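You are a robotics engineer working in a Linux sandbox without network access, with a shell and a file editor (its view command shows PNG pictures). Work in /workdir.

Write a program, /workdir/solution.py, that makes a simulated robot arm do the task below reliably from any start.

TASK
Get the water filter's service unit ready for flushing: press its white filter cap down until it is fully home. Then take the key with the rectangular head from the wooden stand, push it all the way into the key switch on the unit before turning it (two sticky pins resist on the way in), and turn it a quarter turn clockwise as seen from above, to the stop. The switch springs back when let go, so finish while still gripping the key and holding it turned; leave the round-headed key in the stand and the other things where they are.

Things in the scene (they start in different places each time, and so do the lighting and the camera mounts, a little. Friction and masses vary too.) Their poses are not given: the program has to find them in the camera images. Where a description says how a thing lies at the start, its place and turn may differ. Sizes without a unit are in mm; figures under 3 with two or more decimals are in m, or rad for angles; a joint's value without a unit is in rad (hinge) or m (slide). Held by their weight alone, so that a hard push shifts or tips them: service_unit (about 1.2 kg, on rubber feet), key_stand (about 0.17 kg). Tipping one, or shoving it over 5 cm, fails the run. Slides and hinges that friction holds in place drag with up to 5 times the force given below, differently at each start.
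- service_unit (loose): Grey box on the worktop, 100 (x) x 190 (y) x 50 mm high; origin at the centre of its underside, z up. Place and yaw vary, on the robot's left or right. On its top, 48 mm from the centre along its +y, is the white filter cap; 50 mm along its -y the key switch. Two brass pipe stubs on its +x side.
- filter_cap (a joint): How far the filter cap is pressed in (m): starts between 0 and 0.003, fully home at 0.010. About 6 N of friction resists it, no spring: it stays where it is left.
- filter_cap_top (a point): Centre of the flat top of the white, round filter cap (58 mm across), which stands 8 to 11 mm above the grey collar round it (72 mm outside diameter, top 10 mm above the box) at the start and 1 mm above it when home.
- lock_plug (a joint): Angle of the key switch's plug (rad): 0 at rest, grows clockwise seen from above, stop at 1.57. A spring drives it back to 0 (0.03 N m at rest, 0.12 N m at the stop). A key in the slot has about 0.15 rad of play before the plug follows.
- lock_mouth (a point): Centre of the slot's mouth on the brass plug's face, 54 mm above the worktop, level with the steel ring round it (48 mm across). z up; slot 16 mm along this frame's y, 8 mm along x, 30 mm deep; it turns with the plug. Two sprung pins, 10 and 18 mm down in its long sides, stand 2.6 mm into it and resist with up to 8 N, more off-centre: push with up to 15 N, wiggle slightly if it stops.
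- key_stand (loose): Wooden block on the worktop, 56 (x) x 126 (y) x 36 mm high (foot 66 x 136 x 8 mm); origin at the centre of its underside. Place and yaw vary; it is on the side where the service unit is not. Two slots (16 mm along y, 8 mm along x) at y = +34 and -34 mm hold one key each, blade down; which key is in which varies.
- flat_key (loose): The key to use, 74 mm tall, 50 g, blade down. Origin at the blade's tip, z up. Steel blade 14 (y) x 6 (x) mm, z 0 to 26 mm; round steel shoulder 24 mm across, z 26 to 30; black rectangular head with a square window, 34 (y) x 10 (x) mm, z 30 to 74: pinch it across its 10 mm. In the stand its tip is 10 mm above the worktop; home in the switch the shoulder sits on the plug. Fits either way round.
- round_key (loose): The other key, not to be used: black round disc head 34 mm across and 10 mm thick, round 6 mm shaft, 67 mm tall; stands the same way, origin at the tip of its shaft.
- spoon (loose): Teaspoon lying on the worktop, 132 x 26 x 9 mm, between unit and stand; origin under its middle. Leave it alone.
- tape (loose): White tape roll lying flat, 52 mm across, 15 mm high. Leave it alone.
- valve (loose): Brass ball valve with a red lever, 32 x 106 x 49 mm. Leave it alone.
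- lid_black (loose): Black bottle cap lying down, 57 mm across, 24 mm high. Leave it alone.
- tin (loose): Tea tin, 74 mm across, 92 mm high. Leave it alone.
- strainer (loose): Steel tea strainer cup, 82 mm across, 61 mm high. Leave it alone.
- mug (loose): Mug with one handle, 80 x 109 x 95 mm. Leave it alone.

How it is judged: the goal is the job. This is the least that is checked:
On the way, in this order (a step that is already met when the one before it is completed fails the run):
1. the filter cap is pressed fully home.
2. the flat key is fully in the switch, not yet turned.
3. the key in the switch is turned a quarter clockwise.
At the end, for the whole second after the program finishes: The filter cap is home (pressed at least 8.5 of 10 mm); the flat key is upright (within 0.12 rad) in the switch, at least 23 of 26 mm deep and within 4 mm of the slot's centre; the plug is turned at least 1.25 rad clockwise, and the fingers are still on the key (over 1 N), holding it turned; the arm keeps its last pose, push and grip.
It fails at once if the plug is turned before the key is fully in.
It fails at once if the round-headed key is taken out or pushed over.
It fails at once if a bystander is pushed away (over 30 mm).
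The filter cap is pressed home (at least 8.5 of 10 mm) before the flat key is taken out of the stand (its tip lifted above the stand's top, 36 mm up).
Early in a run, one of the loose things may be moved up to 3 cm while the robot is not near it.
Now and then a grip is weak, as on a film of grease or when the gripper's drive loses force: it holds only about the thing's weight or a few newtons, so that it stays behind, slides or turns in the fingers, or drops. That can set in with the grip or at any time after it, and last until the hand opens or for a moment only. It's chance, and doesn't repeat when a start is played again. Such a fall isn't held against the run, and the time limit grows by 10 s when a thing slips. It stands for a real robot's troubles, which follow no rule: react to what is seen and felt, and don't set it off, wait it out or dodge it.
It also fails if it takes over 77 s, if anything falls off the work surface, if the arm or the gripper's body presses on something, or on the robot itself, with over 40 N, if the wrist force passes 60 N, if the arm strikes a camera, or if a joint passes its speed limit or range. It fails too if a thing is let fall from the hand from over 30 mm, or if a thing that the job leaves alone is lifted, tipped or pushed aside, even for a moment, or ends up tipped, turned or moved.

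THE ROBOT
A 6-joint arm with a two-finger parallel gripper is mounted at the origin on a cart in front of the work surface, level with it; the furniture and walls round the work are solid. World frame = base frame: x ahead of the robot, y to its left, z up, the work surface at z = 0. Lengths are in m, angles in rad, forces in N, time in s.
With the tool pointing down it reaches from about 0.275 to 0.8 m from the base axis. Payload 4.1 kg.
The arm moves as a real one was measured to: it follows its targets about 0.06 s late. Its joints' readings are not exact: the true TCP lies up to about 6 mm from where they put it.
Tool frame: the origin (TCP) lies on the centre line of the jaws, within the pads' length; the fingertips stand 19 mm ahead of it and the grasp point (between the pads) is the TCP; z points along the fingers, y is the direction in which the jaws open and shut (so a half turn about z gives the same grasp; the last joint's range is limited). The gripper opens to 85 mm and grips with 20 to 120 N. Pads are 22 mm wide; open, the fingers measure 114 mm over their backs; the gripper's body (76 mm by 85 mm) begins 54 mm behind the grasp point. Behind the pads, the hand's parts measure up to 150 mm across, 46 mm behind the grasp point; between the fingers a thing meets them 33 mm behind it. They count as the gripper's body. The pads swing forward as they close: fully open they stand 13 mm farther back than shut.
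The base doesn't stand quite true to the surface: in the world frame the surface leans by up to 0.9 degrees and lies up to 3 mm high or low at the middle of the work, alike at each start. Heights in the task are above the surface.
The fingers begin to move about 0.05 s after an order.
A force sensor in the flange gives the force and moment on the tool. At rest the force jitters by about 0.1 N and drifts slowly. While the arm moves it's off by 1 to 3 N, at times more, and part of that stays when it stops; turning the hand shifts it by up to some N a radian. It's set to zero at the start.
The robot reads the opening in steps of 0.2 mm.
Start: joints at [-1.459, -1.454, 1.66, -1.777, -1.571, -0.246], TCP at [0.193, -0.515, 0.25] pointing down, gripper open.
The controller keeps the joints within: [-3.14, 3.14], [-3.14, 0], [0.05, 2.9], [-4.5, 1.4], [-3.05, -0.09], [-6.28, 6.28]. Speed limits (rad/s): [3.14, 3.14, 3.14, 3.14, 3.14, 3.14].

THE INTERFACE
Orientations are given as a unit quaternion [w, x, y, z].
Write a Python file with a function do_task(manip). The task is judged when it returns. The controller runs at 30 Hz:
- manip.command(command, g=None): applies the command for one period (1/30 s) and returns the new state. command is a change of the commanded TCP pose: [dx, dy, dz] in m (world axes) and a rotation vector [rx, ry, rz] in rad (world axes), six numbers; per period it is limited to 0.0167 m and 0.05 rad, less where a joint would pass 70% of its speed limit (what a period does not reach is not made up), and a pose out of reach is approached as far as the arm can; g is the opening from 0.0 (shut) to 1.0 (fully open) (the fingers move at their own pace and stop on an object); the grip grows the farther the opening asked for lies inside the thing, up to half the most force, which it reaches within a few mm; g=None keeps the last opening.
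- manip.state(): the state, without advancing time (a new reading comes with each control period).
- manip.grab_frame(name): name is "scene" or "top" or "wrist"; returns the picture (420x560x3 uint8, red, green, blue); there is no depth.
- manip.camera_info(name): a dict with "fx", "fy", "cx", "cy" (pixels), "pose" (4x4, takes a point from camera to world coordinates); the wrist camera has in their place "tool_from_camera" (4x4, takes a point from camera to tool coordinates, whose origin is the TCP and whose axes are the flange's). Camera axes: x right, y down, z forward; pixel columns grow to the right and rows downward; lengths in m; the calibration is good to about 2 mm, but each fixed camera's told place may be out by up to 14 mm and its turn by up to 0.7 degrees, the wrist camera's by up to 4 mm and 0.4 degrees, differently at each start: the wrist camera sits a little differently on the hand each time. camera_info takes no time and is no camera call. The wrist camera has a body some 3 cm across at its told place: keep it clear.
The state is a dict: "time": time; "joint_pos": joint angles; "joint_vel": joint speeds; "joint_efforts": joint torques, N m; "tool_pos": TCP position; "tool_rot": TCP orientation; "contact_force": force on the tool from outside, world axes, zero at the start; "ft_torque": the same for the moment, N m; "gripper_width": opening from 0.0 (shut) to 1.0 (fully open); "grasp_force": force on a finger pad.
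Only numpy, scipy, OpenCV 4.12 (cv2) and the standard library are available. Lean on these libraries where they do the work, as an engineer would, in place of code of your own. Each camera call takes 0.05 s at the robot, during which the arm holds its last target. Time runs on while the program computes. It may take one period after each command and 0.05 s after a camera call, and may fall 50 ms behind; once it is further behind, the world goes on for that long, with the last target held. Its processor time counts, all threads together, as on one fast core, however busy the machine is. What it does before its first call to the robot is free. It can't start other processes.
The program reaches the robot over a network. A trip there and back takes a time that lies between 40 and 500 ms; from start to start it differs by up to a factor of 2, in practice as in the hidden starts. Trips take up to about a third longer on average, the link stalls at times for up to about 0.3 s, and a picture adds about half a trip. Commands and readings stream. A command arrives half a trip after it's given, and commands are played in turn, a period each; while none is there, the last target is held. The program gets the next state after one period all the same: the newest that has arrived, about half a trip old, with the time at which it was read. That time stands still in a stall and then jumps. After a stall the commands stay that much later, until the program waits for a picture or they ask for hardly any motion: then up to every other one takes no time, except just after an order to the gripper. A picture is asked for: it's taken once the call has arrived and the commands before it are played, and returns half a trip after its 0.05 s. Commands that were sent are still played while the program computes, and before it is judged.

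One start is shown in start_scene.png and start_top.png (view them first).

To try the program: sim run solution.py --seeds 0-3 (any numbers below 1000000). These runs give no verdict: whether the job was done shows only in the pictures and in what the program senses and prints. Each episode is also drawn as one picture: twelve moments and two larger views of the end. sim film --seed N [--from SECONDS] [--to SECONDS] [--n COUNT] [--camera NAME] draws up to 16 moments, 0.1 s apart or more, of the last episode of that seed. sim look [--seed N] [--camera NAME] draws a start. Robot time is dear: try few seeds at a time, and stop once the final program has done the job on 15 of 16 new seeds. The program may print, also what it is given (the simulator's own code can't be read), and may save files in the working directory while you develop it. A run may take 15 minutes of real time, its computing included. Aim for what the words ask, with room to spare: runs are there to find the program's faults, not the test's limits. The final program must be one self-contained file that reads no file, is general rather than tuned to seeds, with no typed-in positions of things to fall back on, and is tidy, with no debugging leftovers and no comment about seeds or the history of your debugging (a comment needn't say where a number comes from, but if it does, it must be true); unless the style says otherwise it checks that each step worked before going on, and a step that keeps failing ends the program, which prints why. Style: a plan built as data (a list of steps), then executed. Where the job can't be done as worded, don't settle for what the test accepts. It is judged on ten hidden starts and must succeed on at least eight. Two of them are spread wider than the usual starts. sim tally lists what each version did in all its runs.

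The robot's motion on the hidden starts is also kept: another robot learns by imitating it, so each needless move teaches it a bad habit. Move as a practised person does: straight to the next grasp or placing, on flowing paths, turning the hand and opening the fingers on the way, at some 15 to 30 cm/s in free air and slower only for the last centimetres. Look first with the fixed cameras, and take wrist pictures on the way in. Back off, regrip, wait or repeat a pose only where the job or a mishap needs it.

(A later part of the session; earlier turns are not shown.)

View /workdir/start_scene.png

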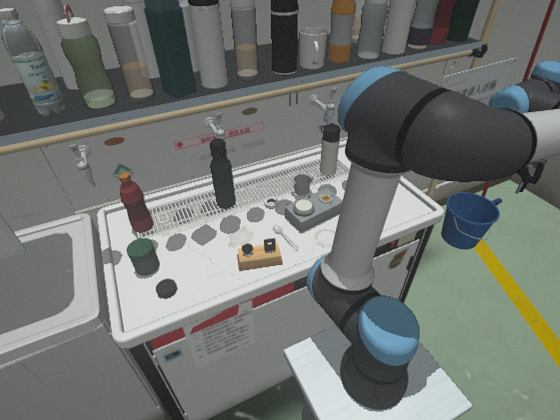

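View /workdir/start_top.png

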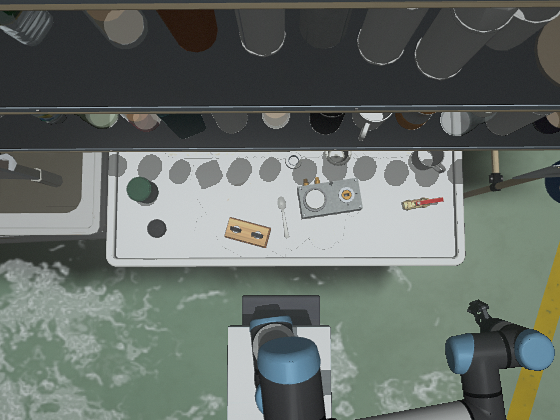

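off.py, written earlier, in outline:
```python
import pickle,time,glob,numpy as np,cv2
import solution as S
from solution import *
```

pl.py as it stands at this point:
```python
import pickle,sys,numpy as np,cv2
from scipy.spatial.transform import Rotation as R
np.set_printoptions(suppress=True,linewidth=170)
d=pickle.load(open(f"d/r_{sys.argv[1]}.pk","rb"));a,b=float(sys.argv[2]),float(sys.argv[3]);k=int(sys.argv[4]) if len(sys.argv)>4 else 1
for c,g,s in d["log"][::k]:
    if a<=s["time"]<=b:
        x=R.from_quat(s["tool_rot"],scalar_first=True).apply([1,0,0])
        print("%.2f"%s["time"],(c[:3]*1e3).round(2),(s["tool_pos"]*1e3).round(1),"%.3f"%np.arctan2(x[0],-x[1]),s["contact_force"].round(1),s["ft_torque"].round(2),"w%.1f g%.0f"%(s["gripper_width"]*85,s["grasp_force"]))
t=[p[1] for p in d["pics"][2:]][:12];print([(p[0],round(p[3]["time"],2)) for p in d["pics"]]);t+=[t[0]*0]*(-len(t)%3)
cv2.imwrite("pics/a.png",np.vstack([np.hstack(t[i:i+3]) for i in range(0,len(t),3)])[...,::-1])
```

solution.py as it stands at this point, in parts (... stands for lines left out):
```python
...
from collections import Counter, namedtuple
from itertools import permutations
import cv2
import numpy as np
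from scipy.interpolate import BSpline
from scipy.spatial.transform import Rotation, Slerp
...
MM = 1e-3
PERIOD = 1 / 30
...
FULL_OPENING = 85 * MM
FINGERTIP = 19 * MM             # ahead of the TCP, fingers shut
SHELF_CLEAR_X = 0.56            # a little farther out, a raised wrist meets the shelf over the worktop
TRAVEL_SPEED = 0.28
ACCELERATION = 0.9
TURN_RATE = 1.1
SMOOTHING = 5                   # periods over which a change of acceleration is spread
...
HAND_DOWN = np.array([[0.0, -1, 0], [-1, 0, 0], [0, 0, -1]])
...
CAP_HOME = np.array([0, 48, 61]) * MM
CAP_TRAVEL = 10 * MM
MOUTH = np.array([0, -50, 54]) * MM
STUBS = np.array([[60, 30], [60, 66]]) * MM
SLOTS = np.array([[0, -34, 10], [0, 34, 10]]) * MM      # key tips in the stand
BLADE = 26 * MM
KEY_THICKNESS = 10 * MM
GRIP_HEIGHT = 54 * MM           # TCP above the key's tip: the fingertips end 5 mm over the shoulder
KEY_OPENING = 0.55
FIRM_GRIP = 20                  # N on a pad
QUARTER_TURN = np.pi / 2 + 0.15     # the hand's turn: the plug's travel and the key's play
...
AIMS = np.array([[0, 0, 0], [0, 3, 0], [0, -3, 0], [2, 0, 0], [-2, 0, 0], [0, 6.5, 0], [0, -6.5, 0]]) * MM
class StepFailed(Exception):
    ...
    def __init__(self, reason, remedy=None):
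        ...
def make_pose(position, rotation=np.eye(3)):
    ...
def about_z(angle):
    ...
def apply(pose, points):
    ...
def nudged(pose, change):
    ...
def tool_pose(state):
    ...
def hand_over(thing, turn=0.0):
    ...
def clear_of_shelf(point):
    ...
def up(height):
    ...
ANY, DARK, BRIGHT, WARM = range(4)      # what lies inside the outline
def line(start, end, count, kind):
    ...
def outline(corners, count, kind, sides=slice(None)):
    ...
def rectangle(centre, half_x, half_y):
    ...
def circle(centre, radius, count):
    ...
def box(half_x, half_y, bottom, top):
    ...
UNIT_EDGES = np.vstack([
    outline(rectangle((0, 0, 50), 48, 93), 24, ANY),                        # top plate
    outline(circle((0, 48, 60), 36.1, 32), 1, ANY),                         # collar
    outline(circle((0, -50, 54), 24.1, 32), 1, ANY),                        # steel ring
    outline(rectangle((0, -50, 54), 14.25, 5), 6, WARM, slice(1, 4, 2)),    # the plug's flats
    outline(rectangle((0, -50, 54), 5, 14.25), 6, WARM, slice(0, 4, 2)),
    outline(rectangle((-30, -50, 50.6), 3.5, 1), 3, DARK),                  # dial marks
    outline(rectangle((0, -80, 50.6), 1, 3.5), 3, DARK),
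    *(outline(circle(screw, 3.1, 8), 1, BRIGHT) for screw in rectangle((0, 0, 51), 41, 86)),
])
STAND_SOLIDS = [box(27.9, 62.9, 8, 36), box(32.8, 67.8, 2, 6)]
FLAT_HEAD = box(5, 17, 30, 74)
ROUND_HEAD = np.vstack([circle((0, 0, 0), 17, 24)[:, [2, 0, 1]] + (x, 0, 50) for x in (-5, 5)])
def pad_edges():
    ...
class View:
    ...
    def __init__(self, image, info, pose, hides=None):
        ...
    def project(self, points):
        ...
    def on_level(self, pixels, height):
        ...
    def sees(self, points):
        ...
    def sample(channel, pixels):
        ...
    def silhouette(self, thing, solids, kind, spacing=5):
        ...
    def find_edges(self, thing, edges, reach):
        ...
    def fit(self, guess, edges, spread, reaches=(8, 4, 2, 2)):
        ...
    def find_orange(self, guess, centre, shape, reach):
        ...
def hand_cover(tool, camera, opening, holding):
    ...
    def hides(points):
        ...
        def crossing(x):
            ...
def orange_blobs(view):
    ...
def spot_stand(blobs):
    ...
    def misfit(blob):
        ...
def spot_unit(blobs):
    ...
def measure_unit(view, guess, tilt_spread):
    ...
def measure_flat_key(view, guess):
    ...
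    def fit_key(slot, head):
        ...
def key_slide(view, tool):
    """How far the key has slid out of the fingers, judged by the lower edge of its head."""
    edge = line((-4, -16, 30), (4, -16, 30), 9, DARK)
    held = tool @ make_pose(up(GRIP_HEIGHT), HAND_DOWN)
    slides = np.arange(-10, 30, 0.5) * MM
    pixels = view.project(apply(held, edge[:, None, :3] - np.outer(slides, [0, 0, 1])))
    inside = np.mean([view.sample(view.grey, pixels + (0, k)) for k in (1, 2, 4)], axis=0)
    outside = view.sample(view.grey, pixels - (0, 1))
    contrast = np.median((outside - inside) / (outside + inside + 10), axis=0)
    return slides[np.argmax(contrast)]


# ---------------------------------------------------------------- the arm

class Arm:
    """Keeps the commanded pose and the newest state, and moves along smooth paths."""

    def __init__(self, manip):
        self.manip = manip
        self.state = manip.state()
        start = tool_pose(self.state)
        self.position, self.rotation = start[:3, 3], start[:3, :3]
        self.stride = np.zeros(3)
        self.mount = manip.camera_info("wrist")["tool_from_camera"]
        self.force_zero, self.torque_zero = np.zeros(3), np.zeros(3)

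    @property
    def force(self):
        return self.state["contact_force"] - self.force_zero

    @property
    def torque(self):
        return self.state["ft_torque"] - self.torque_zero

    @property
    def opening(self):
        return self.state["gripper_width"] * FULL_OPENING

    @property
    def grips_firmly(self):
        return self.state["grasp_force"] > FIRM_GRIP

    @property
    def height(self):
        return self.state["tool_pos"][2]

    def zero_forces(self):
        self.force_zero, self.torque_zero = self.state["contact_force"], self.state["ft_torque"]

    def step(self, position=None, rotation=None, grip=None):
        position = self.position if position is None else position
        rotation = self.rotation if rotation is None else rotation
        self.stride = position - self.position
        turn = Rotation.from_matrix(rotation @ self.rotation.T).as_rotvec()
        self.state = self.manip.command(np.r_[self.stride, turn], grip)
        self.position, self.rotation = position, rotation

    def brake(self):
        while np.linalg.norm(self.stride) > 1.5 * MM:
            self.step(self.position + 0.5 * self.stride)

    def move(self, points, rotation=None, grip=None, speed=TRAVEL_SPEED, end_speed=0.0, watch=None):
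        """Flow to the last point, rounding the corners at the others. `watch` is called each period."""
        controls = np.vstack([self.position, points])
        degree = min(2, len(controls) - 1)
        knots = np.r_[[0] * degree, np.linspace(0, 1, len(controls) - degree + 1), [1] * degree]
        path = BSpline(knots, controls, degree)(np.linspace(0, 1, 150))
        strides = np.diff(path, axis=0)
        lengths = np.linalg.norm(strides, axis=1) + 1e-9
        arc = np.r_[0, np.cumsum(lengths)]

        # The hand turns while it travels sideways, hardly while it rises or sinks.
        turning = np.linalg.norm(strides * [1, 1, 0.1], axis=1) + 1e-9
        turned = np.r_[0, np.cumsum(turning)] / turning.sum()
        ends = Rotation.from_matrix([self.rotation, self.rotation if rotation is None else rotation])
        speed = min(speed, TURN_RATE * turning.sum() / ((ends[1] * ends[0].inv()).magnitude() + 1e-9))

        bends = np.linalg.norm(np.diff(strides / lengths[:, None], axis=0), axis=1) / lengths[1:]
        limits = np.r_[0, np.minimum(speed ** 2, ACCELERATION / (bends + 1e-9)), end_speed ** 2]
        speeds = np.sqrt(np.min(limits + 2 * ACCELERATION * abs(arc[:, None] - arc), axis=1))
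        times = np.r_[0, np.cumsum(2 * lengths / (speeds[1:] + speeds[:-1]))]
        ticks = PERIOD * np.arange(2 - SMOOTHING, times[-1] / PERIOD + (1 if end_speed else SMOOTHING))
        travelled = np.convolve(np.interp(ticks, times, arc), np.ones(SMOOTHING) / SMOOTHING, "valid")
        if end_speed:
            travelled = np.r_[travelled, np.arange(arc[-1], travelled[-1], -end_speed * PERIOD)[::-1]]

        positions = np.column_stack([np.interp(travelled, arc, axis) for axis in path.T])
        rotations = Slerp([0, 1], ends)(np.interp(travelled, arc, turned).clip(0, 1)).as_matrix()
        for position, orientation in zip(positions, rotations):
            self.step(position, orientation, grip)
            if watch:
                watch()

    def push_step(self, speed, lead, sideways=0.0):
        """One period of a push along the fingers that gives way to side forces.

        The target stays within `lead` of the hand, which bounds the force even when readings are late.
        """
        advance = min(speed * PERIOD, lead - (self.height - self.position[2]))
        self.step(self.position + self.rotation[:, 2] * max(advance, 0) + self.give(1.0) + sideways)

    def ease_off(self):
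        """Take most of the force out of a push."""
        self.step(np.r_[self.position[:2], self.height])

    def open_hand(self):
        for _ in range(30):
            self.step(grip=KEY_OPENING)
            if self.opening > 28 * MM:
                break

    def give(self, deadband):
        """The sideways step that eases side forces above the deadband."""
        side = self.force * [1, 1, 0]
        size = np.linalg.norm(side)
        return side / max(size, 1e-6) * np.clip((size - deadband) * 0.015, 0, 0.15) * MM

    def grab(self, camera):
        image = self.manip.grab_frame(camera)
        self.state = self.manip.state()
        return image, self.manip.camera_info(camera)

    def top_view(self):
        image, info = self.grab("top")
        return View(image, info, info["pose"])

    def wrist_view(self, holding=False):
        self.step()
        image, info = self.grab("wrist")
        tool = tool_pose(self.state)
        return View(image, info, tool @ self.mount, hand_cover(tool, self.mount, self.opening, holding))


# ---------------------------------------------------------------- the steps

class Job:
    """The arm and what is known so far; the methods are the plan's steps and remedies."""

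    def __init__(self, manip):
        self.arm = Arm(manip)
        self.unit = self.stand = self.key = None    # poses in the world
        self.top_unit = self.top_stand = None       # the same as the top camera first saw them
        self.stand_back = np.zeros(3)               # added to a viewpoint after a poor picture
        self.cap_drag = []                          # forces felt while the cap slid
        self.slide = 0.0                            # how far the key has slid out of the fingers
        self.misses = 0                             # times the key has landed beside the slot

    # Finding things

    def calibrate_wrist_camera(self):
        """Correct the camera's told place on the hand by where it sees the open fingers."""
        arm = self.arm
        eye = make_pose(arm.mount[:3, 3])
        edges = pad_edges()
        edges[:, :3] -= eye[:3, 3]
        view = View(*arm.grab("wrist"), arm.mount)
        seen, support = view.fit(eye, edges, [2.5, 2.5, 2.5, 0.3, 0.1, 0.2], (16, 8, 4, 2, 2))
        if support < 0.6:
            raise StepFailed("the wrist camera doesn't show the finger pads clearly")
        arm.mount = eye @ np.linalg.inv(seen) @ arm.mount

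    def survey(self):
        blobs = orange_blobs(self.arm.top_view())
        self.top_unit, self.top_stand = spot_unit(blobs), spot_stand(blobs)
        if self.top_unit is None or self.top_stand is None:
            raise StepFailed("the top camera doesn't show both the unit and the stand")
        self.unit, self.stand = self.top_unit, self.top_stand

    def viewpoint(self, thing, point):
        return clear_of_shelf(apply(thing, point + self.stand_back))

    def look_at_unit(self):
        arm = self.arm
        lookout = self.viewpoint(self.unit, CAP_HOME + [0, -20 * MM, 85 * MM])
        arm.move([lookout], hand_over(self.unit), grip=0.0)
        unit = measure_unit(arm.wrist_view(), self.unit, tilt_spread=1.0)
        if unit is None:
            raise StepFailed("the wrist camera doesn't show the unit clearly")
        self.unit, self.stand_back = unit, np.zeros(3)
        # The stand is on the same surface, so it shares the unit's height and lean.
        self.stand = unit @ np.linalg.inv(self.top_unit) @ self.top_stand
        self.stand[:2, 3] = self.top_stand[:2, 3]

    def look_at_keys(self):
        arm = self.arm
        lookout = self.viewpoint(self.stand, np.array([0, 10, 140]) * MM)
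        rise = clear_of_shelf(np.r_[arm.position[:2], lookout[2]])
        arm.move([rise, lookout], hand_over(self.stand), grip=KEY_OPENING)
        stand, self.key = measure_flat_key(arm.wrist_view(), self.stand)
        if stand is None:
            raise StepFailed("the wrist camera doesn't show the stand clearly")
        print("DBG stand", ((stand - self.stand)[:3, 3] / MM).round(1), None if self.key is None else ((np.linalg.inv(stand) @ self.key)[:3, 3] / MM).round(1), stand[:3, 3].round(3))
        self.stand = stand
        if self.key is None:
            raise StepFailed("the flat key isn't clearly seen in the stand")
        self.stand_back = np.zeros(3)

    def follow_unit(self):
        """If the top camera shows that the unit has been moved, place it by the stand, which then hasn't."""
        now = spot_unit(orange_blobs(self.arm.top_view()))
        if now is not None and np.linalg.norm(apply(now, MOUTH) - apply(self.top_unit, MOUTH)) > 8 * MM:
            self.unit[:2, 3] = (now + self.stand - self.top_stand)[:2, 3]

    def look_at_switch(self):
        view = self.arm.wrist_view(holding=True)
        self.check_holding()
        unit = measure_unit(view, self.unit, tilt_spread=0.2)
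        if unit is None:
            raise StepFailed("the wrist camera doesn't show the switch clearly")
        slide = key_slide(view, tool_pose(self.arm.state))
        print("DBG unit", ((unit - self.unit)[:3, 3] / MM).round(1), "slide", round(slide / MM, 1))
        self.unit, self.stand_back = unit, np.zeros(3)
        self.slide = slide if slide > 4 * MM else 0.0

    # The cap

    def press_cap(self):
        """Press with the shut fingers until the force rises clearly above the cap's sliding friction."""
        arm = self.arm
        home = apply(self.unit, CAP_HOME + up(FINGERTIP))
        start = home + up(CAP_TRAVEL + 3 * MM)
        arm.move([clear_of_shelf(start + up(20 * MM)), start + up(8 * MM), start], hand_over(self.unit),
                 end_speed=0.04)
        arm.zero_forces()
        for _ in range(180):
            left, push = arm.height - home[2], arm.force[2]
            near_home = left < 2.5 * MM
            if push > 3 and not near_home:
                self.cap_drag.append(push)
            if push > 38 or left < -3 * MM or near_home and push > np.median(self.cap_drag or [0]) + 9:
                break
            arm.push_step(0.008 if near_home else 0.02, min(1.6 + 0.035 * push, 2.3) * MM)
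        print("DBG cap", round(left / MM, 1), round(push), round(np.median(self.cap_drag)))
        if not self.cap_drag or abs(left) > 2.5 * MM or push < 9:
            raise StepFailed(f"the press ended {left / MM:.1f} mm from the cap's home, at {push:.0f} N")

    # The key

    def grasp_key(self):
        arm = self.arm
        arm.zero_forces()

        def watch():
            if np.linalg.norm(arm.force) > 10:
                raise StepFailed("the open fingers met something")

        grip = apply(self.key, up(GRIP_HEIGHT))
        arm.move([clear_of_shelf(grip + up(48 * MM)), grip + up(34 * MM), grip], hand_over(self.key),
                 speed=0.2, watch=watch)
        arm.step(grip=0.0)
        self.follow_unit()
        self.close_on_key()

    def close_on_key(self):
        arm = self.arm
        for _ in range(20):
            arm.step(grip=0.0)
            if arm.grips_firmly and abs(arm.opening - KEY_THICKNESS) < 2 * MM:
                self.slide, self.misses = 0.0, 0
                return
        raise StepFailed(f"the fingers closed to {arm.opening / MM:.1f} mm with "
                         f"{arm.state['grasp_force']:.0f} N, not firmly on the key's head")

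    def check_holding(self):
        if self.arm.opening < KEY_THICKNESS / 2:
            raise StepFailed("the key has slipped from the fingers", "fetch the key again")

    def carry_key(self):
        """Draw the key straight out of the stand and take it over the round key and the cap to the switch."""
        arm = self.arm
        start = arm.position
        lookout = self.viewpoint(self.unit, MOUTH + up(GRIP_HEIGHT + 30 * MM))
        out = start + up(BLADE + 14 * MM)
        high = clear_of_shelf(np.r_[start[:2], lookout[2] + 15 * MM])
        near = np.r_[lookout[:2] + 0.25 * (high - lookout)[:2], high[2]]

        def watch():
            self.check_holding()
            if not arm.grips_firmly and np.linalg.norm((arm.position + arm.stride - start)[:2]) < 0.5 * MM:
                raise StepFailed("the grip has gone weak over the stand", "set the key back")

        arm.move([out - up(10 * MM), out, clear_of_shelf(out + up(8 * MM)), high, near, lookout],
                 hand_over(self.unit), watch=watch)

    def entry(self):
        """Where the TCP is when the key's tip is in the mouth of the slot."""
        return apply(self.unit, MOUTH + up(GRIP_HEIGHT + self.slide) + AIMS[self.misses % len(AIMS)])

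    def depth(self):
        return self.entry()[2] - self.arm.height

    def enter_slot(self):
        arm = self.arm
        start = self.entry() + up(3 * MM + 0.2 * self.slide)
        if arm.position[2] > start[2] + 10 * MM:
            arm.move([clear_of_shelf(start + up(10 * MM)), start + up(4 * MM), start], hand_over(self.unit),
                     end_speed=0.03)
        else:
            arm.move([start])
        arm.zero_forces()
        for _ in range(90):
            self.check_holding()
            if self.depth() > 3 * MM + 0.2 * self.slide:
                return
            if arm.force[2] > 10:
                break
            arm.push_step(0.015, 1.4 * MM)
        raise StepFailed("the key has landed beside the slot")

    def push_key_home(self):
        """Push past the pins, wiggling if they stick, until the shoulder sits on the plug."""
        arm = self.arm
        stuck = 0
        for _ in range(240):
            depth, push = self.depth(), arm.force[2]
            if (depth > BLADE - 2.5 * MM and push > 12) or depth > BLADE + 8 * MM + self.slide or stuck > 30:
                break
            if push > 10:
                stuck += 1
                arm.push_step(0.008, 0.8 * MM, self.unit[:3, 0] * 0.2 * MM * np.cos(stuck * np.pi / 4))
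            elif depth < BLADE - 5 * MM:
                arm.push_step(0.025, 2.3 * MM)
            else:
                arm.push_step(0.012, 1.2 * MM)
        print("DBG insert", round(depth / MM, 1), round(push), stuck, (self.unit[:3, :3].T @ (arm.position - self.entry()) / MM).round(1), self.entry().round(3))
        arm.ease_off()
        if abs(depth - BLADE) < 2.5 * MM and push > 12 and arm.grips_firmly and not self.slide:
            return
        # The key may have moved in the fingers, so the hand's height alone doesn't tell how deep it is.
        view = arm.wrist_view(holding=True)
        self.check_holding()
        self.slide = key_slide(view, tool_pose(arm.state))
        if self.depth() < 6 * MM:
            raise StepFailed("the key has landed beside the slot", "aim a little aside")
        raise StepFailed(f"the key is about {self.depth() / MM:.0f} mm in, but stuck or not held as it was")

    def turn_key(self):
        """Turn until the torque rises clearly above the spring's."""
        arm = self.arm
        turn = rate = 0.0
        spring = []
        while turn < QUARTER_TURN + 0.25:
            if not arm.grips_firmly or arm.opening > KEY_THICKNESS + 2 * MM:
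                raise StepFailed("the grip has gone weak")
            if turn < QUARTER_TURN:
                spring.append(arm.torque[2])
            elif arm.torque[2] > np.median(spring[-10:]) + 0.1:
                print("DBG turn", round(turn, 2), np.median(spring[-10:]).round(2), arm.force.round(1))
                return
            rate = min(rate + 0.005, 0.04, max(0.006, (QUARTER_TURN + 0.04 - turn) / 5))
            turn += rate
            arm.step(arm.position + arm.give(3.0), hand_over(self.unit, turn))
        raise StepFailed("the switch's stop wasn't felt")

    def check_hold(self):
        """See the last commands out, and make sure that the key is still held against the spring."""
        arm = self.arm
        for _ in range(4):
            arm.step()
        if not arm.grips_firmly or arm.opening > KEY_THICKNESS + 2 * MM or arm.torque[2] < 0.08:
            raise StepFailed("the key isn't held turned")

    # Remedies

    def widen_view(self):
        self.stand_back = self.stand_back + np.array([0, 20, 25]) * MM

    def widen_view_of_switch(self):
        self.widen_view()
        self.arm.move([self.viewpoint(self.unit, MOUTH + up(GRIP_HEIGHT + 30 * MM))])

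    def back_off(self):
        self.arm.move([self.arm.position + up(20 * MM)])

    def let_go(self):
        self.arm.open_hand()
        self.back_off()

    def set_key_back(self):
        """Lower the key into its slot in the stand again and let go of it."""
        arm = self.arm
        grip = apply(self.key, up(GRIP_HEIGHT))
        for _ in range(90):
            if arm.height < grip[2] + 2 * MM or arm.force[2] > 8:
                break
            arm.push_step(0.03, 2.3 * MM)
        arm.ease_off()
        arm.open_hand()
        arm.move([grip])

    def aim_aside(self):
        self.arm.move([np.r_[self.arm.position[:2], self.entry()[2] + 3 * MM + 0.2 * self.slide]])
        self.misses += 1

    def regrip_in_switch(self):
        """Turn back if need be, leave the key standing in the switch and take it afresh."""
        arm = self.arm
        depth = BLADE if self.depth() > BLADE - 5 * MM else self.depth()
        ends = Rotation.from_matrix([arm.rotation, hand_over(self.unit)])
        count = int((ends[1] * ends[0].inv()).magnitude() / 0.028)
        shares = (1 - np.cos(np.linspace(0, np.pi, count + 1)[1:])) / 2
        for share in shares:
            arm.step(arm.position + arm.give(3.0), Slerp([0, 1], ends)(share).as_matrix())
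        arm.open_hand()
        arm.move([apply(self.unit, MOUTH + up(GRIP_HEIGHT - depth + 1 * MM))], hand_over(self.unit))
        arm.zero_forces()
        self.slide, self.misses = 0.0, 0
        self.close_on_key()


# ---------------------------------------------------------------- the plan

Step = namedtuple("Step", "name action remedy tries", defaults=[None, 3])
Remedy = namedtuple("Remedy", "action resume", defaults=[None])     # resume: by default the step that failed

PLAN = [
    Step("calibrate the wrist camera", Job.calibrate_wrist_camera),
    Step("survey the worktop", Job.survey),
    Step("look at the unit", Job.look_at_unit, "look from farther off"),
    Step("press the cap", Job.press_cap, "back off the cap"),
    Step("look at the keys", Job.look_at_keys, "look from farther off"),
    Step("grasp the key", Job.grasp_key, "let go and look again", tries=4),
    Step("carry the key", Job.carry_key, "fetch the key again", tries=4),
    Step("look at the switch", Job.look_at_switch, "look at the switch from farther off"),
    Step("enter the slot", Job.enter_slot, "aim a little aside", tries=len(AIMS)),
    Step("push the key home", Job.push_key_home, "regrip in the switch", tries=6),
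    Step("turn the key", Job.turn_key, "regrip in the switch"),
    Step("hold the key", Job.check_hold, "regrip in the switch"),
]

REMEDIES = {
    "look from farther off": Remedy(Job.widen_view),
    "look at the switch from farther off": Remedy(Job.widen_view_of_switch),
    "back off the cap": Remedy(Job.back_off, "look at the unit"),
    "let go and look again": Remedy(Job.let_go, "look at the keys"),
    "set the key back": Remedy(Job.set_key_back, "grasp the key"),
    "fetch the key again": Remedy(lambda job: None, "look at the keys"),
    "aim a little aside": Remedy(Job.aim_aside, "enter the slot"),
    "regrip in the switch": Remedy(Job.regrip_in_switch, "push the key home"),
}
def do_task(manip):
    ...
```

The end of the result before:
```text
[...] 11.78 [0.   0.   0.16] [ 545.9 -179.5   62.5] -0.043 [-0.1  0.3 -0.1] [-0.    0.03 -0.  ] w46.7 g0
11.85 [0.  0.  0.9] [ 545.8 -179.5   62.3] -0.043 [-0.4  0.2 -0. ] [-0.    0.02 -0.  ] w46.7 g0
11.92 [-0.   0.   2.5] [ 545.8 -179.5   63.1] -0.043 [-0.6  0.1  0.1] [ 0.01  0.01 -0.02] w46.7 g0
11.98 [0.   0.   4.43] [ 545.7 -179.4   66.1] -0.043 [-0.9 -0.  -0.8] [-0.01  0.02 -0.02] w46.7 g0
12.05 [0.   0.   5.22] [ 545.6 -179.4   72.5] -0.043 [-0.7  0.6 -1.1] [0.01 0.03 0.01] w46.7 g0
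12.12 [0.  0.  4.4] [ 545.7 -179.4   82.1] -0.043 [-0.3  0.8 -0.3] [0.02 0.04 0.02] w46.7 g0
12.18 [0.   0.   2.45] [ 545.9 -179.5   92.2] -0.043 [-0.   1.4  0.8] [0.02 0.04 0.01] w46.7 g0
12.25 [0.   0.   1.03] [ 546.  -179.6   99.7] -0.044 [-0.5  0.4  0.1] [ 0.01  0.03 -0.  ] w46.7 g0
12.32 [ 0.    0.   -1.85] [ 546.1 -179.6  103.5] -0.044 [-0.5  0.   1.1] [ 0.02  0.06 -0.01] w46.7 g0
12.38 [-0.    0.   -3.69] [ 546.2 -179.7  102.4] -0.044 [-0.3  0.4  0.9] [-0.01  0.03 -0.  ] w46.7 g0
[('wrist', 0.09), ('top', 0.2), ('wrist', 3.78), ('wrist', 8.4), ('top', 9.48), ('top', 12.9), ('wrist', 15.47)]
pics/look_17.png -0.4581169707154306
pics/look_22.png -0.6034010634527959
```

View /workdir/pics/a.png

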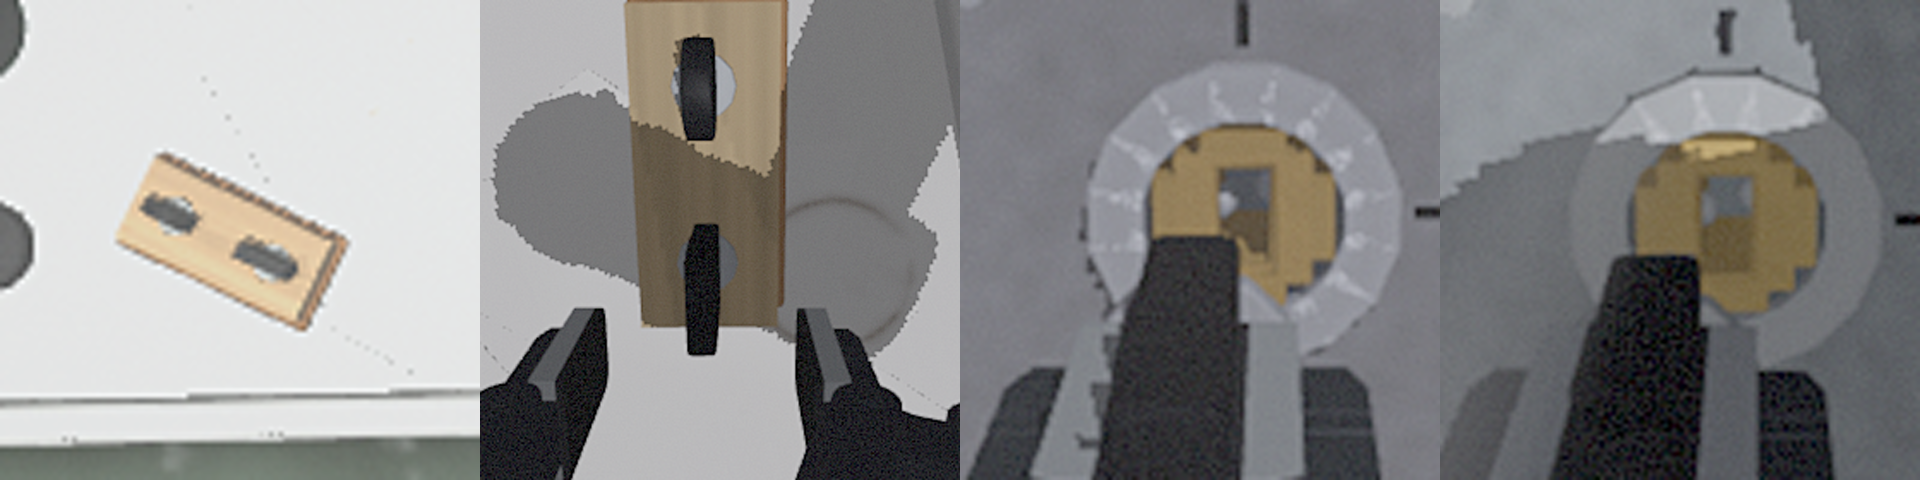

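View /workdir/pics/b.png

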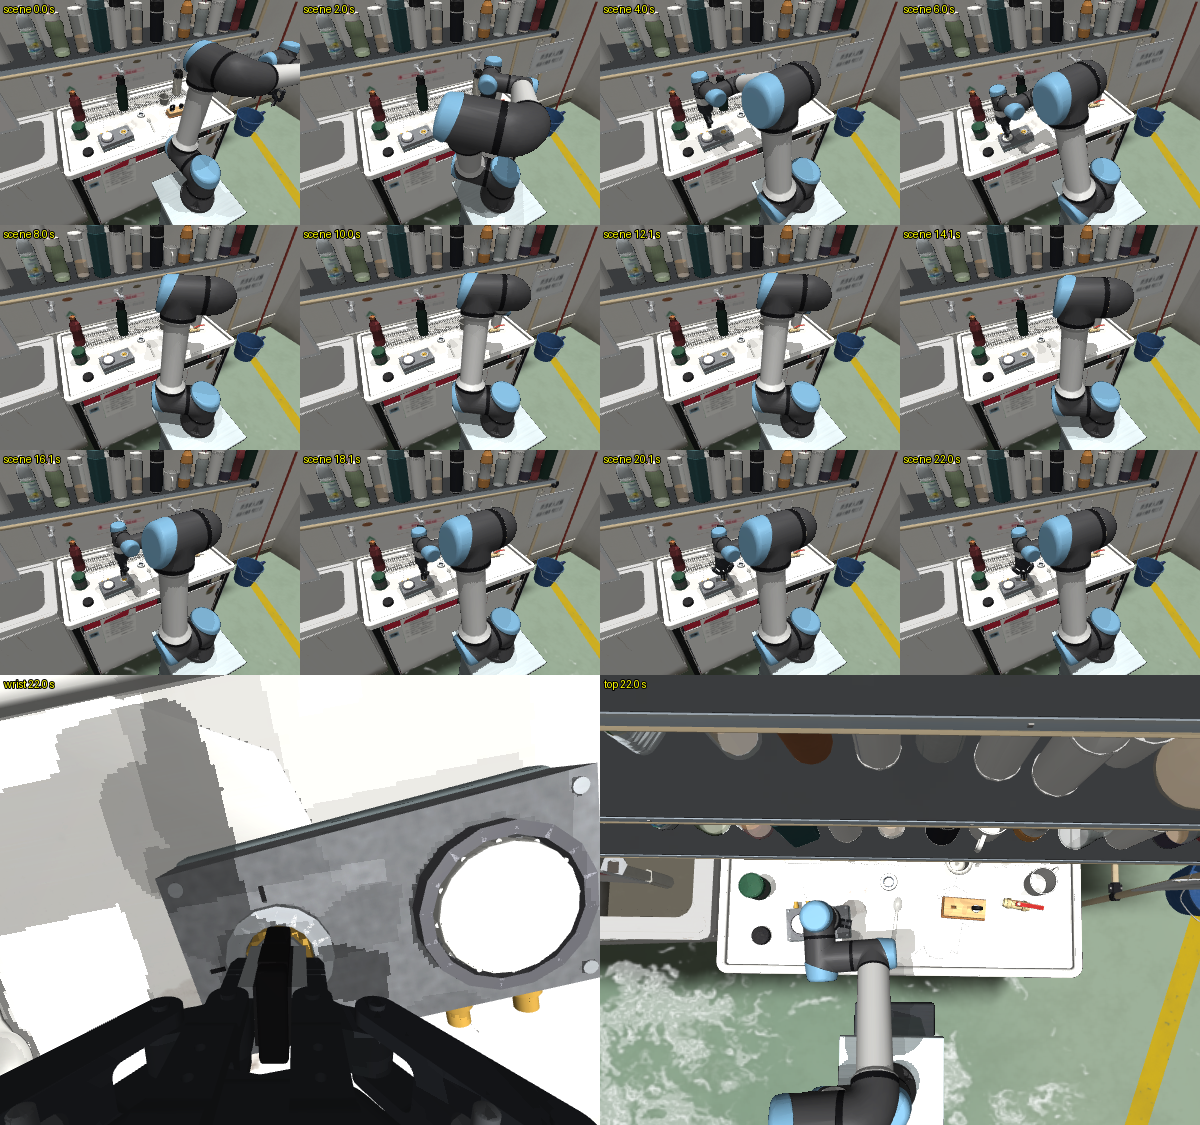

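```bash
cd /workdir; cat > off3.py <<'E'
from off import *
import builtins
S.print=lambda *a:None
for f in sorted(glob.glob("d/r_*.pk")):
    d=pickle.load(open(f,"rb"));P=d["pics"];m,x,_=calib(*P[0][1:3]);b=orange_blobs(View(*P[1][1:3],P[1][2]["pose"]));st=spot_stand(b)
    st[:3,:3]=Rotation.from_rotvec(np.radians([.45,-.8,0])).as_matrix()@st[:3,:3];st[2,3]=-.001
    _,im,i,s=P[3];T=tool_pose(s);v=View(im,i,T@m,hand_cover(T,m,s["gripper_width"]*.085,False));a,k=measure_flat_key(v,st)
    def sc(slot,head):
        key=a@make_pose(slot);key,sup=v.fit(key,v.silhouette(key,[head],DARK,3),[1,1,.2,.1,.1,2],(4,2))
        e=v.silhouette(key,[head],DARK,2);e=e[v.sees(apply(key,e[:,:3]))]
        if len(e)<8:return np.array([0,0.])
        fo,n,c=v.find_edges(key,e,6);r=abs(((fo-v.project(apply(key,e[:,:3])))*n).sum(1))
        return np.array([sup,np.mean(np.minimum(r,3)**2)])
    F=[sc(s,FLAT_HEAD) for s in SLOTS];D=[sc(s,ROUND_HEAD) for s in SLOTS];A,B=F[0]+D[1],F[1]+D[0]
    print(f,round(A[0]-B[0],2),"cost",np.array([F[0][1],D[1][1],F[1][1],D[0][1]]),"ratio",round(B[1]/A[1] if B[1]>A[1] else -A[1]/B[1],1))
i=pickle.load(open("d/p0_0.pk","rb"))["top"][1]
for n in range(3,63):
    b=orange_blobs(View(cv2.imread(f"pics/look_{n}.png")[...,::-1].copy(),i,i["pose"]));u,t=spot_unit(b),spot_stand(b);q=apply(u,MOUTH);y=np.arctan2(t[1,0],t[0,0])
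    if q[0]>.558 or t[0,3]>.575 or abs(y)>.35:print(197+n,q[:2].round(3).tolist(),t[:2,3].round(3).tolist(),round(y,2))
E
OMP_NUM_THREADS=1 python3 off3.py
```

```text
d/r_0.pk 0.45 cost [0.33 0.51 1.95 1.59] ratio 4.2
d/r_1.pk -0.47 cost [2.7  1.47 0.25 1.77] ratio -2.1
d/r_10.pk -0.55 cost [3.26 1.53 0.37 0.46] ratio -5.8
d/r_11.pk -0.45 cost [2.63 1.57 0.51 0.44] ratio -4.4
d/r_12.pk 0.81 cost [0.19 0.56 3.2  1.91] ratio 6.9
d/r_13.pk 0.53 cost [0.18 0.2  2.87 1.39] ratio 11.2
d/r_14.pk 0.71 cost [0.13 0.74 2.87 1.51] ratio 5.0
d/r_15.pk -0.79 cost [3.44 1.94 0.21 0.4 ] ratio -8.9
d/r_16.pk 0.93 cost [0.41 0.33 3.41 2.87] ratio 8.5
d/r_17.pk 1.06 cost [0.39 0.7  4.06 3.42] ratio 6.9
d/r_18.pk -0.3 cost [2.62 1.55 0.41 0.98] ratio -3.0
d/r_19.pk -0.53 cost [2.31 1.67 0.19 0.28] ratio -8.4
d/r_2.pk -0.6 cost [1.92 1.93 0.7  0.38] ratio -3.6
d/r_20.pk 0.68 cost [0.48 0.43 2.73 2.  ] ratio 5.2
d/r_21.pk 0.48 cost [0.11 0.25 2.85 1.13] ratio 11.2
d/r_22.pk -0.58 cost [3.34 1.38 0.39 0.33] ratio -6.5
d/r_3.pk 0.64 cost [1.95 0.28 3.44 2.99] ratio 2.9
d/r_4.pk -0.45 cost [1.86 1.6  0.34 0.17] ratio -6.8
d/r_5.pk 0.69 cost [0.23 0.41 2.15 1.84] ratio 6.2
d/r_6.pk -0.43 cost [2.88 1.43 0.42 0.4 ] ratio -5.2
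d/r_7.pk 0.55 cost [0.25 0.23 2.22 1.  ] ratio 6.8
d/r_8.pk 0.64 cost [0.23 0.3  3.52 1.33] ratio 9.0
d/r_9.pk -0.51 cost [2.25 1.6  0.16 0.14] ratio -12.8
212 [0.494, 0.069] [0.591, -0.135] 0.1
214 [0.512, -0.148] [0.455, 0.245] -0.46
217 [0.565, -0.232] [0.498, 0.124] 0.29
219 [0.532, 0.201] [0.537, -0.246] -0.6
222 [0.565, 0.168] [0.479, -0.211] 0.25
229 [0.544, -0.223] [0.541, 0.136] -0.36
240 [0.56, 0.052] [0.596, -0.155] 0.02
244 [0.567, 0.195] [0.494, -0.105] 0.23
245 [0.466, 0.222] [0.57, -0.279] -0.37
```

```bash
cd /workdir; python3 - <<'E'
s=open("solution.py").read()
def rep(a,b):
    global s
    assert s.count(a)==1,a
    s=s.replace(a,b)
rep('''        """Lower the key into its slot in the stand again and let go of it."""''','''        """Lower the key into its slot in the stand again and take it afresh."""''')
rep('''        arm.move([grip])

''','''        arm.move([grip])
        self.close_on_key()

''')
rep('Remedy(Job.set_key_back, "grasp the key")','Remedy(Job.set_key_back)')
rep("slide if slide > 4 * MM else","slide if slide > 5 * MM else")
rep("np.array([0, 20, 25]) * MM","np.array([-12, 20, 20]) * MM")
a=s.index("    def turn_key");b=s.index("    # Remedies")
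s=s[:a]+'''    def check_firm_hold(self):
        if not self.arm.grips_firmly or self.arm.opening > KEY_THICKNESS + 2 * MM:
            raise StepFailed("the grip has gone weak")

    def turn_key(self):
        """Turn until the torque rises clearly above the spring's, and make sure that it stays there."""
        arm = self.arm
        turn = rate = 0.0
        spring = []
        while turn < QUARTER_TURN or arm.torque[2] < np.median(spring[-10:]) + 0.1:
            self.check_firm_hold()
            if turn > QUARTER_TURN + 0.25:
                raise StepFailed("the switch's stop wasn't felt")
            if turn < QUARTER_TURN:
                spring.append(arm.torque[2])
            rate = min(rate + 0.005, 0.04, max(0.006, (QUARTER_TURN + 0.04 - turn) / 5))
            turn += rate
            arm.step(arm.position + arm.give(3.0), hand_over(self.unit, turn))
        for _ in range(4):
            arm.step()
        print("DBG turn", round(turn, 2), np.median(spring[-10:]).round(2), arm.torque[2].round(2), arm.force.round(1))
        self.check_firm_hold()
        if arm.torque[2] < np.median(spring[-10:]) - 0.03:
            raise StepFailed("the key isn't held against the spring")

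'''+s[b:]
rep('''    Step("hold the key", Job.check_hold, "regrip in the switch"),
''','')
rep('''    "fetch the key again": Remedy(lambda job: None, "look at the keys"),''','''    "fetch the key again": Remedy(Job.let_go, "look at the keys"),''')
rep('''        self.arm.open_hand()
        self.back_off()
''','''        self.arm.open_hand()
''')
rep("    def let_go(self):","    def let_go(self):")
rep('"let go and look again": Remedy(Job.let_go, "look at the keys"),\n    ','')
rep('Job.grasp_key, "let go and look again"','Job.grasp_key, "fetch the key again"')
open("solution.py","w").write(s)
E
cat > inj.txt <<'E'

FAULT="@F"
_cur=[None,0];_done=[False];_weak=[None]
def _wrap(st):
    def act(job):
        _cur[:]=[st.name,0]
        st.action(job)
        if st.name=="look at the switch" and FAULT.startswith("aim"):
            job.unit=nudged(job.unit,np.array([0,-4.,0,0,0,0]) if FAULT=="aimy" else np.array([3.,0,0,0,0,0]))
    return st._replace(action=act)
PLAN=[_wrap(s) for s in PLAN]
_F={"turn":("turn the key",22,999,.1155),"push":("enter the slot",3,999,.1160),"slide":("carry the key",35,@N,.123),"drop":("carry the key",35,12,.2),"lift":("carry the key",12,999,.125)}
_cmd=Arm.step
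def _step(self,position=None,rotation=None,grip=None):
    _cur[1]+=1
    if FAULT in _F:
        n,k,d,g=_F[FAULT]
        if not _done[0] and _cur==[n,k]:_done[0]=True;_weak[0]=d
        if _weak[0] is not None:
            _weak[0]-=1
            if grip is not None and grip>.3:_weak[0]=None
            elif _weak[0]<0:_weak[0]=None;grip=0.
            else:grip=g
    _cmd(self,position,rotation,grip)
Arm.step=_step
E
cat > inj.sh <<'E'
#!/bin/bash
cat solution.py inj.txt wrap.txt | sed "s/r_SEED/r_i$1/; s/@F/$1/; s/@N/${3:-3}/" > dbg.py; echo "== $1"; sim run dbg.py --seeds $2 | grep -v -E "^1 run|printed:|DBG (support|keys|cap)"
E
chmod +x inj.sh; ./inj.sh aimy 219; ./inj.sh aimx 240; ./inj.sh turn 222; ./inj.sh push 214;  ./inj.sh slide 212
```

```text
== aimy
seed 219: ran (19.56 s)
  peaks (forces smoothed over 0.04 s; joint_speed as a share of its limit): {'wrist_N': 28.07, 'joint_speed': 0.38}
    DBG stand [  9.3 -13.2   0.9] [-0.2 33.8  9.9] [ 0.52  -0.281 -0.003]
    DBG unit [-2.2  9.1 -0. ] slide 1.0
    13.2 s, enter the slot: the key has landed beside the slot
    DBG insert 26.5 15 1 [ -0.5   0.  -27.4] [0.5   0.159 0.109]
    DBG turn 1.81 0.15 0.28 [1.  1.2 4. ]
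    Done after 18.2 s.
seed 219 drawn, picture: /workdir/pics/film_46_219.png
== aimx
seed 240: ran (21.91 s)
  peaks (forces smoothed over 0.04 s; joint_speed as a share of its limit): {'wrist_N': 30.78, 'joint_speed': 0.38}
    DBG stand [20.7  7.4 -0.5] [-0.1 33.6  9.9] [ 0.567 -0.153 -0.001]
    DBG unit [-7.9 -0.1 -0.4] slide 2.0
    11.9 s, enter the slot: the key has landed beside the slot
    13.0 s, enter the slot: the key has landed beside the slot
    14.1 s, enter the slot: the key has landed beside the slot
    15.2 s, enter the slot: the key has landed beside the slot
    DBG insert 26.6 16 1 [ -0.7  -0.  -27.6] [0.511 0.043 0.109]
    DBG turn 1.81 0.21 0.39 [ 4.1 -2.   8.7]
    Done after 20.6 s.
seed 240 drawn, picture: /workdir/pics/film_47_240.png
== turn
seed 222: ran (21.57 s)
  peaks (forces smoothed over 0.04 s; joint_speed as a share of its limit): {'wrist_N': 26.32, 'joint_speed': 0.42}
    DBG stand [3.8 4.8 0.7] [ 0.1 33.8  9.9] [ 0.471 -0.24  -0.003]
    DBG unit [-2.   4.7 -0.4] slide 1.0
    DBG insert 26.5 14 1 [ -0.4   0.1 -27.5] [0.577 0.156 0.111]
    15.9 s, turn the key: the grip has gone weak
    DBG insert 25.2 12 0 [ -0.1   0.  -26.3] [0.577 0.156 0.111]
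    DBG turn 1.81 0.13 0.32 [ 1.6 -3.6  2.9]
    Done after 20.2 s.
seed 222 drawn, picture: /workdir/pics/film_48_222.png
== push
seed 214: ran (18.12 s)
  peaks (forces smoothed over 0.04 s; joint_speed as a share of its limit): {'wrist_N': 33.51, 'joint_speed': 0.4}
    DBG stand [ 4.5 18.3 -2.5] [ -0.4 -33.9   9.9] [0.462 0.255 0.001]
    DBG unit [ 1.7 -4.1  0.4] slide 0.5
    DBG insert 27.3 12 1 [ -0.3   0.1 -28.2] [ 0.49  -0.141  0.107]
    13.4 s, push the key home: the key is about 27 mm in, but stuck or not held as it was
    DBG insert 25.5 16 0 [ -0.    0.  -26.6] [ 0.49  -0.141  0.107]
    DBG turn 1.81 0.17 0.32 [ 3.9 -1.4  4. ]
    Done after 16.8 s.
seed 214 drawn, picture: /workdir/pics/film_49_214.png
== slide
seed 212: ran (14.17 s)
  peaks (forces smoothed over 0.04 s; joint_speed as a share of its limit): {'wrist_N': 32.0, 'joint_speed': 0.27}
    DBG stand [2.  5.9 1.7] [  0.2 -33.7   9.9] [ 0.567 -0.13  -0.001]
    10.1 s, carry the key: the key has slipped from the fingers
    DBG stand [ 0.3  0.2 -0.1] None [ 0.567 -0.13  -0.001]
    11.4 s, look at the keys: the flat key isn't clearly seen in the stand
    DBG stand [ 0.3  0.3 -0.2] None [ 0.567 -0.13  -0.001]
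    12.1 s, look at the keys: the flat key isn't clearly seen in the stand
    DBG stand [ 0.4  0.2 -0.3] None [ 0.568 -0.13  -0.001]
    12.9 s, look at the keys: the flat key isn't clearly seen in the stand
    Giving up: 'look at the keys' keeps failing.
seed 212 drawn, picture: /workdir/pics/film_50_212.png
```

View /workdir/pics/film_50_212.png

```bash
cd /workdir; ./inj.sh slide 244 2; python3 pl.py islide 9.6 10.6 | cut -c1-140 | awk '{print $1,$(NF-1),$NF}' | tr '\n' ';'; ./inj.sh lift 229
```

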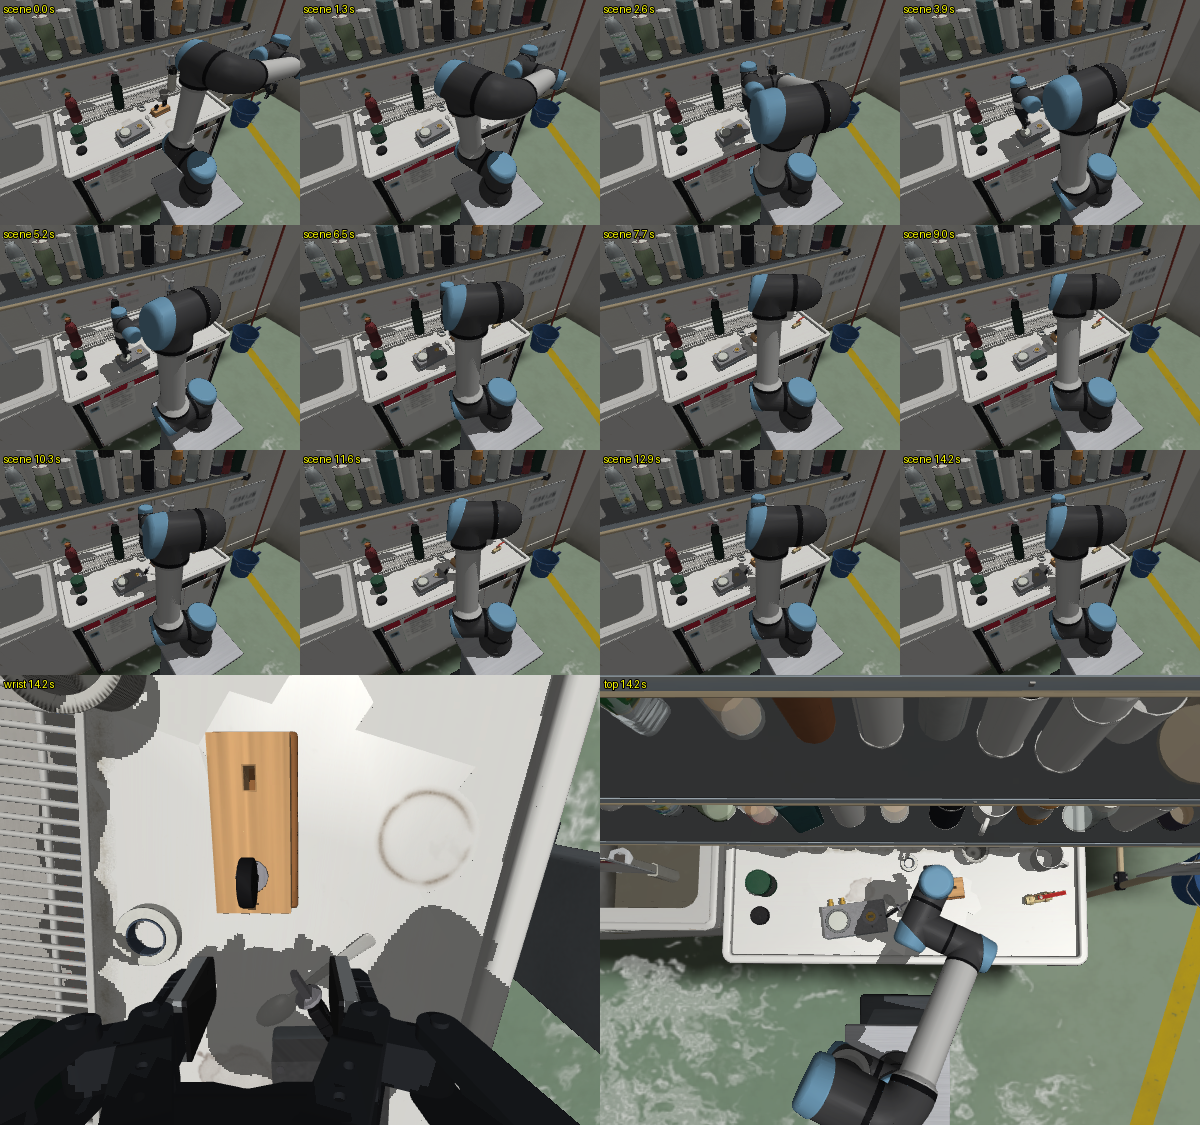

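```text
== slide
seed 244: ran (20.45 s)
  peaks (forces smoothed over 0.04 s; joint_speed as a share of its limit): {'wrist_N': 28.29, 'joint_speed': 0.38}
    DBG stand [-1.6 11.5 -2.1] [-0.1 33.4  9.9] [ 0.479 -0.109 -0.002]
    DBG unit [-5.1  1.2 -0.3] slide 20.5
    DBG insert 22.3 11 31 [ -1.   -0.9 -23.2] [0.529 0.184 0.131]
    15.5 s, push the key home: the key is about 23 mm in, but stuck or not held as it was
    DBG insert 25.4 16 0 [ -0.   -0.  -26.5] [0.53  0.184 0.11 ]
    DBG turn 1.81 0.24 0.39 [-1.8 -2.5  5.4]
    Done after 19.1 s.
seed 244 drawn, picture: /workdir/pics/film_51_244.png
9.62 w9.2 g58;9.65 w9.2 g58;9.68 w9.2 g58;9.72 w9.2 g58;9.75 w9.2 g58;9.78 w9.2 g58;9.82 w9.2 g58;9.85 w9.2 g58;9.88 w9.2 g58;9.92 w9.2 g58;9.95 w9.2 g58;9.98 w9.2 g58;10.02 w9.2 g58;10.05 w9.2 g58;10.08 w9.2 g58;10.12 w9.2 g58;10.15 w9.2 g58;10.18 w9.2 g58;10.22 w9.2 g58;10.25 w9.2 g58;10.28 w9.2 g58;10.32 w9.2 g58;10.35 w9.2 g58;10.38 w9.2 g58;10.42 w9.2 g58;10.45 w9.2 g58;10.48 w9.2 g58;10.52 w9.2 g58;10.55 w9.2 g58;10.58 w9.2 g58;[('wrist', ('wrist', 15.5)];== lift
seed 229: ran (21.07 s)
  peaks (forces smoothed over 0.04 s; joint_speed as a share of its limit): {'wrist_N': 29.25, 'joint_speed': 0.38}
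    DBG stand [ 7.  -7.2  0.6] [ 0.  33.7  9.9] [0.535 0.136 0.001]
    8.2 s, carry the key: the grip has gone weak over the stand
    DBG unit [-2.4 -2.2 -0.1] slide -2.0
    DBG insert 26.6 16 1 [ -0.1  -0.  -27.6] [ 0.524 -0.206  0.107]
    DBG turn 1.82 0.16 0.34 [-0.4  3.6  3.6]
    Done after 19.7 s.
seed 229 drawn, picture: /workdir/pics/film_52_229.png
```

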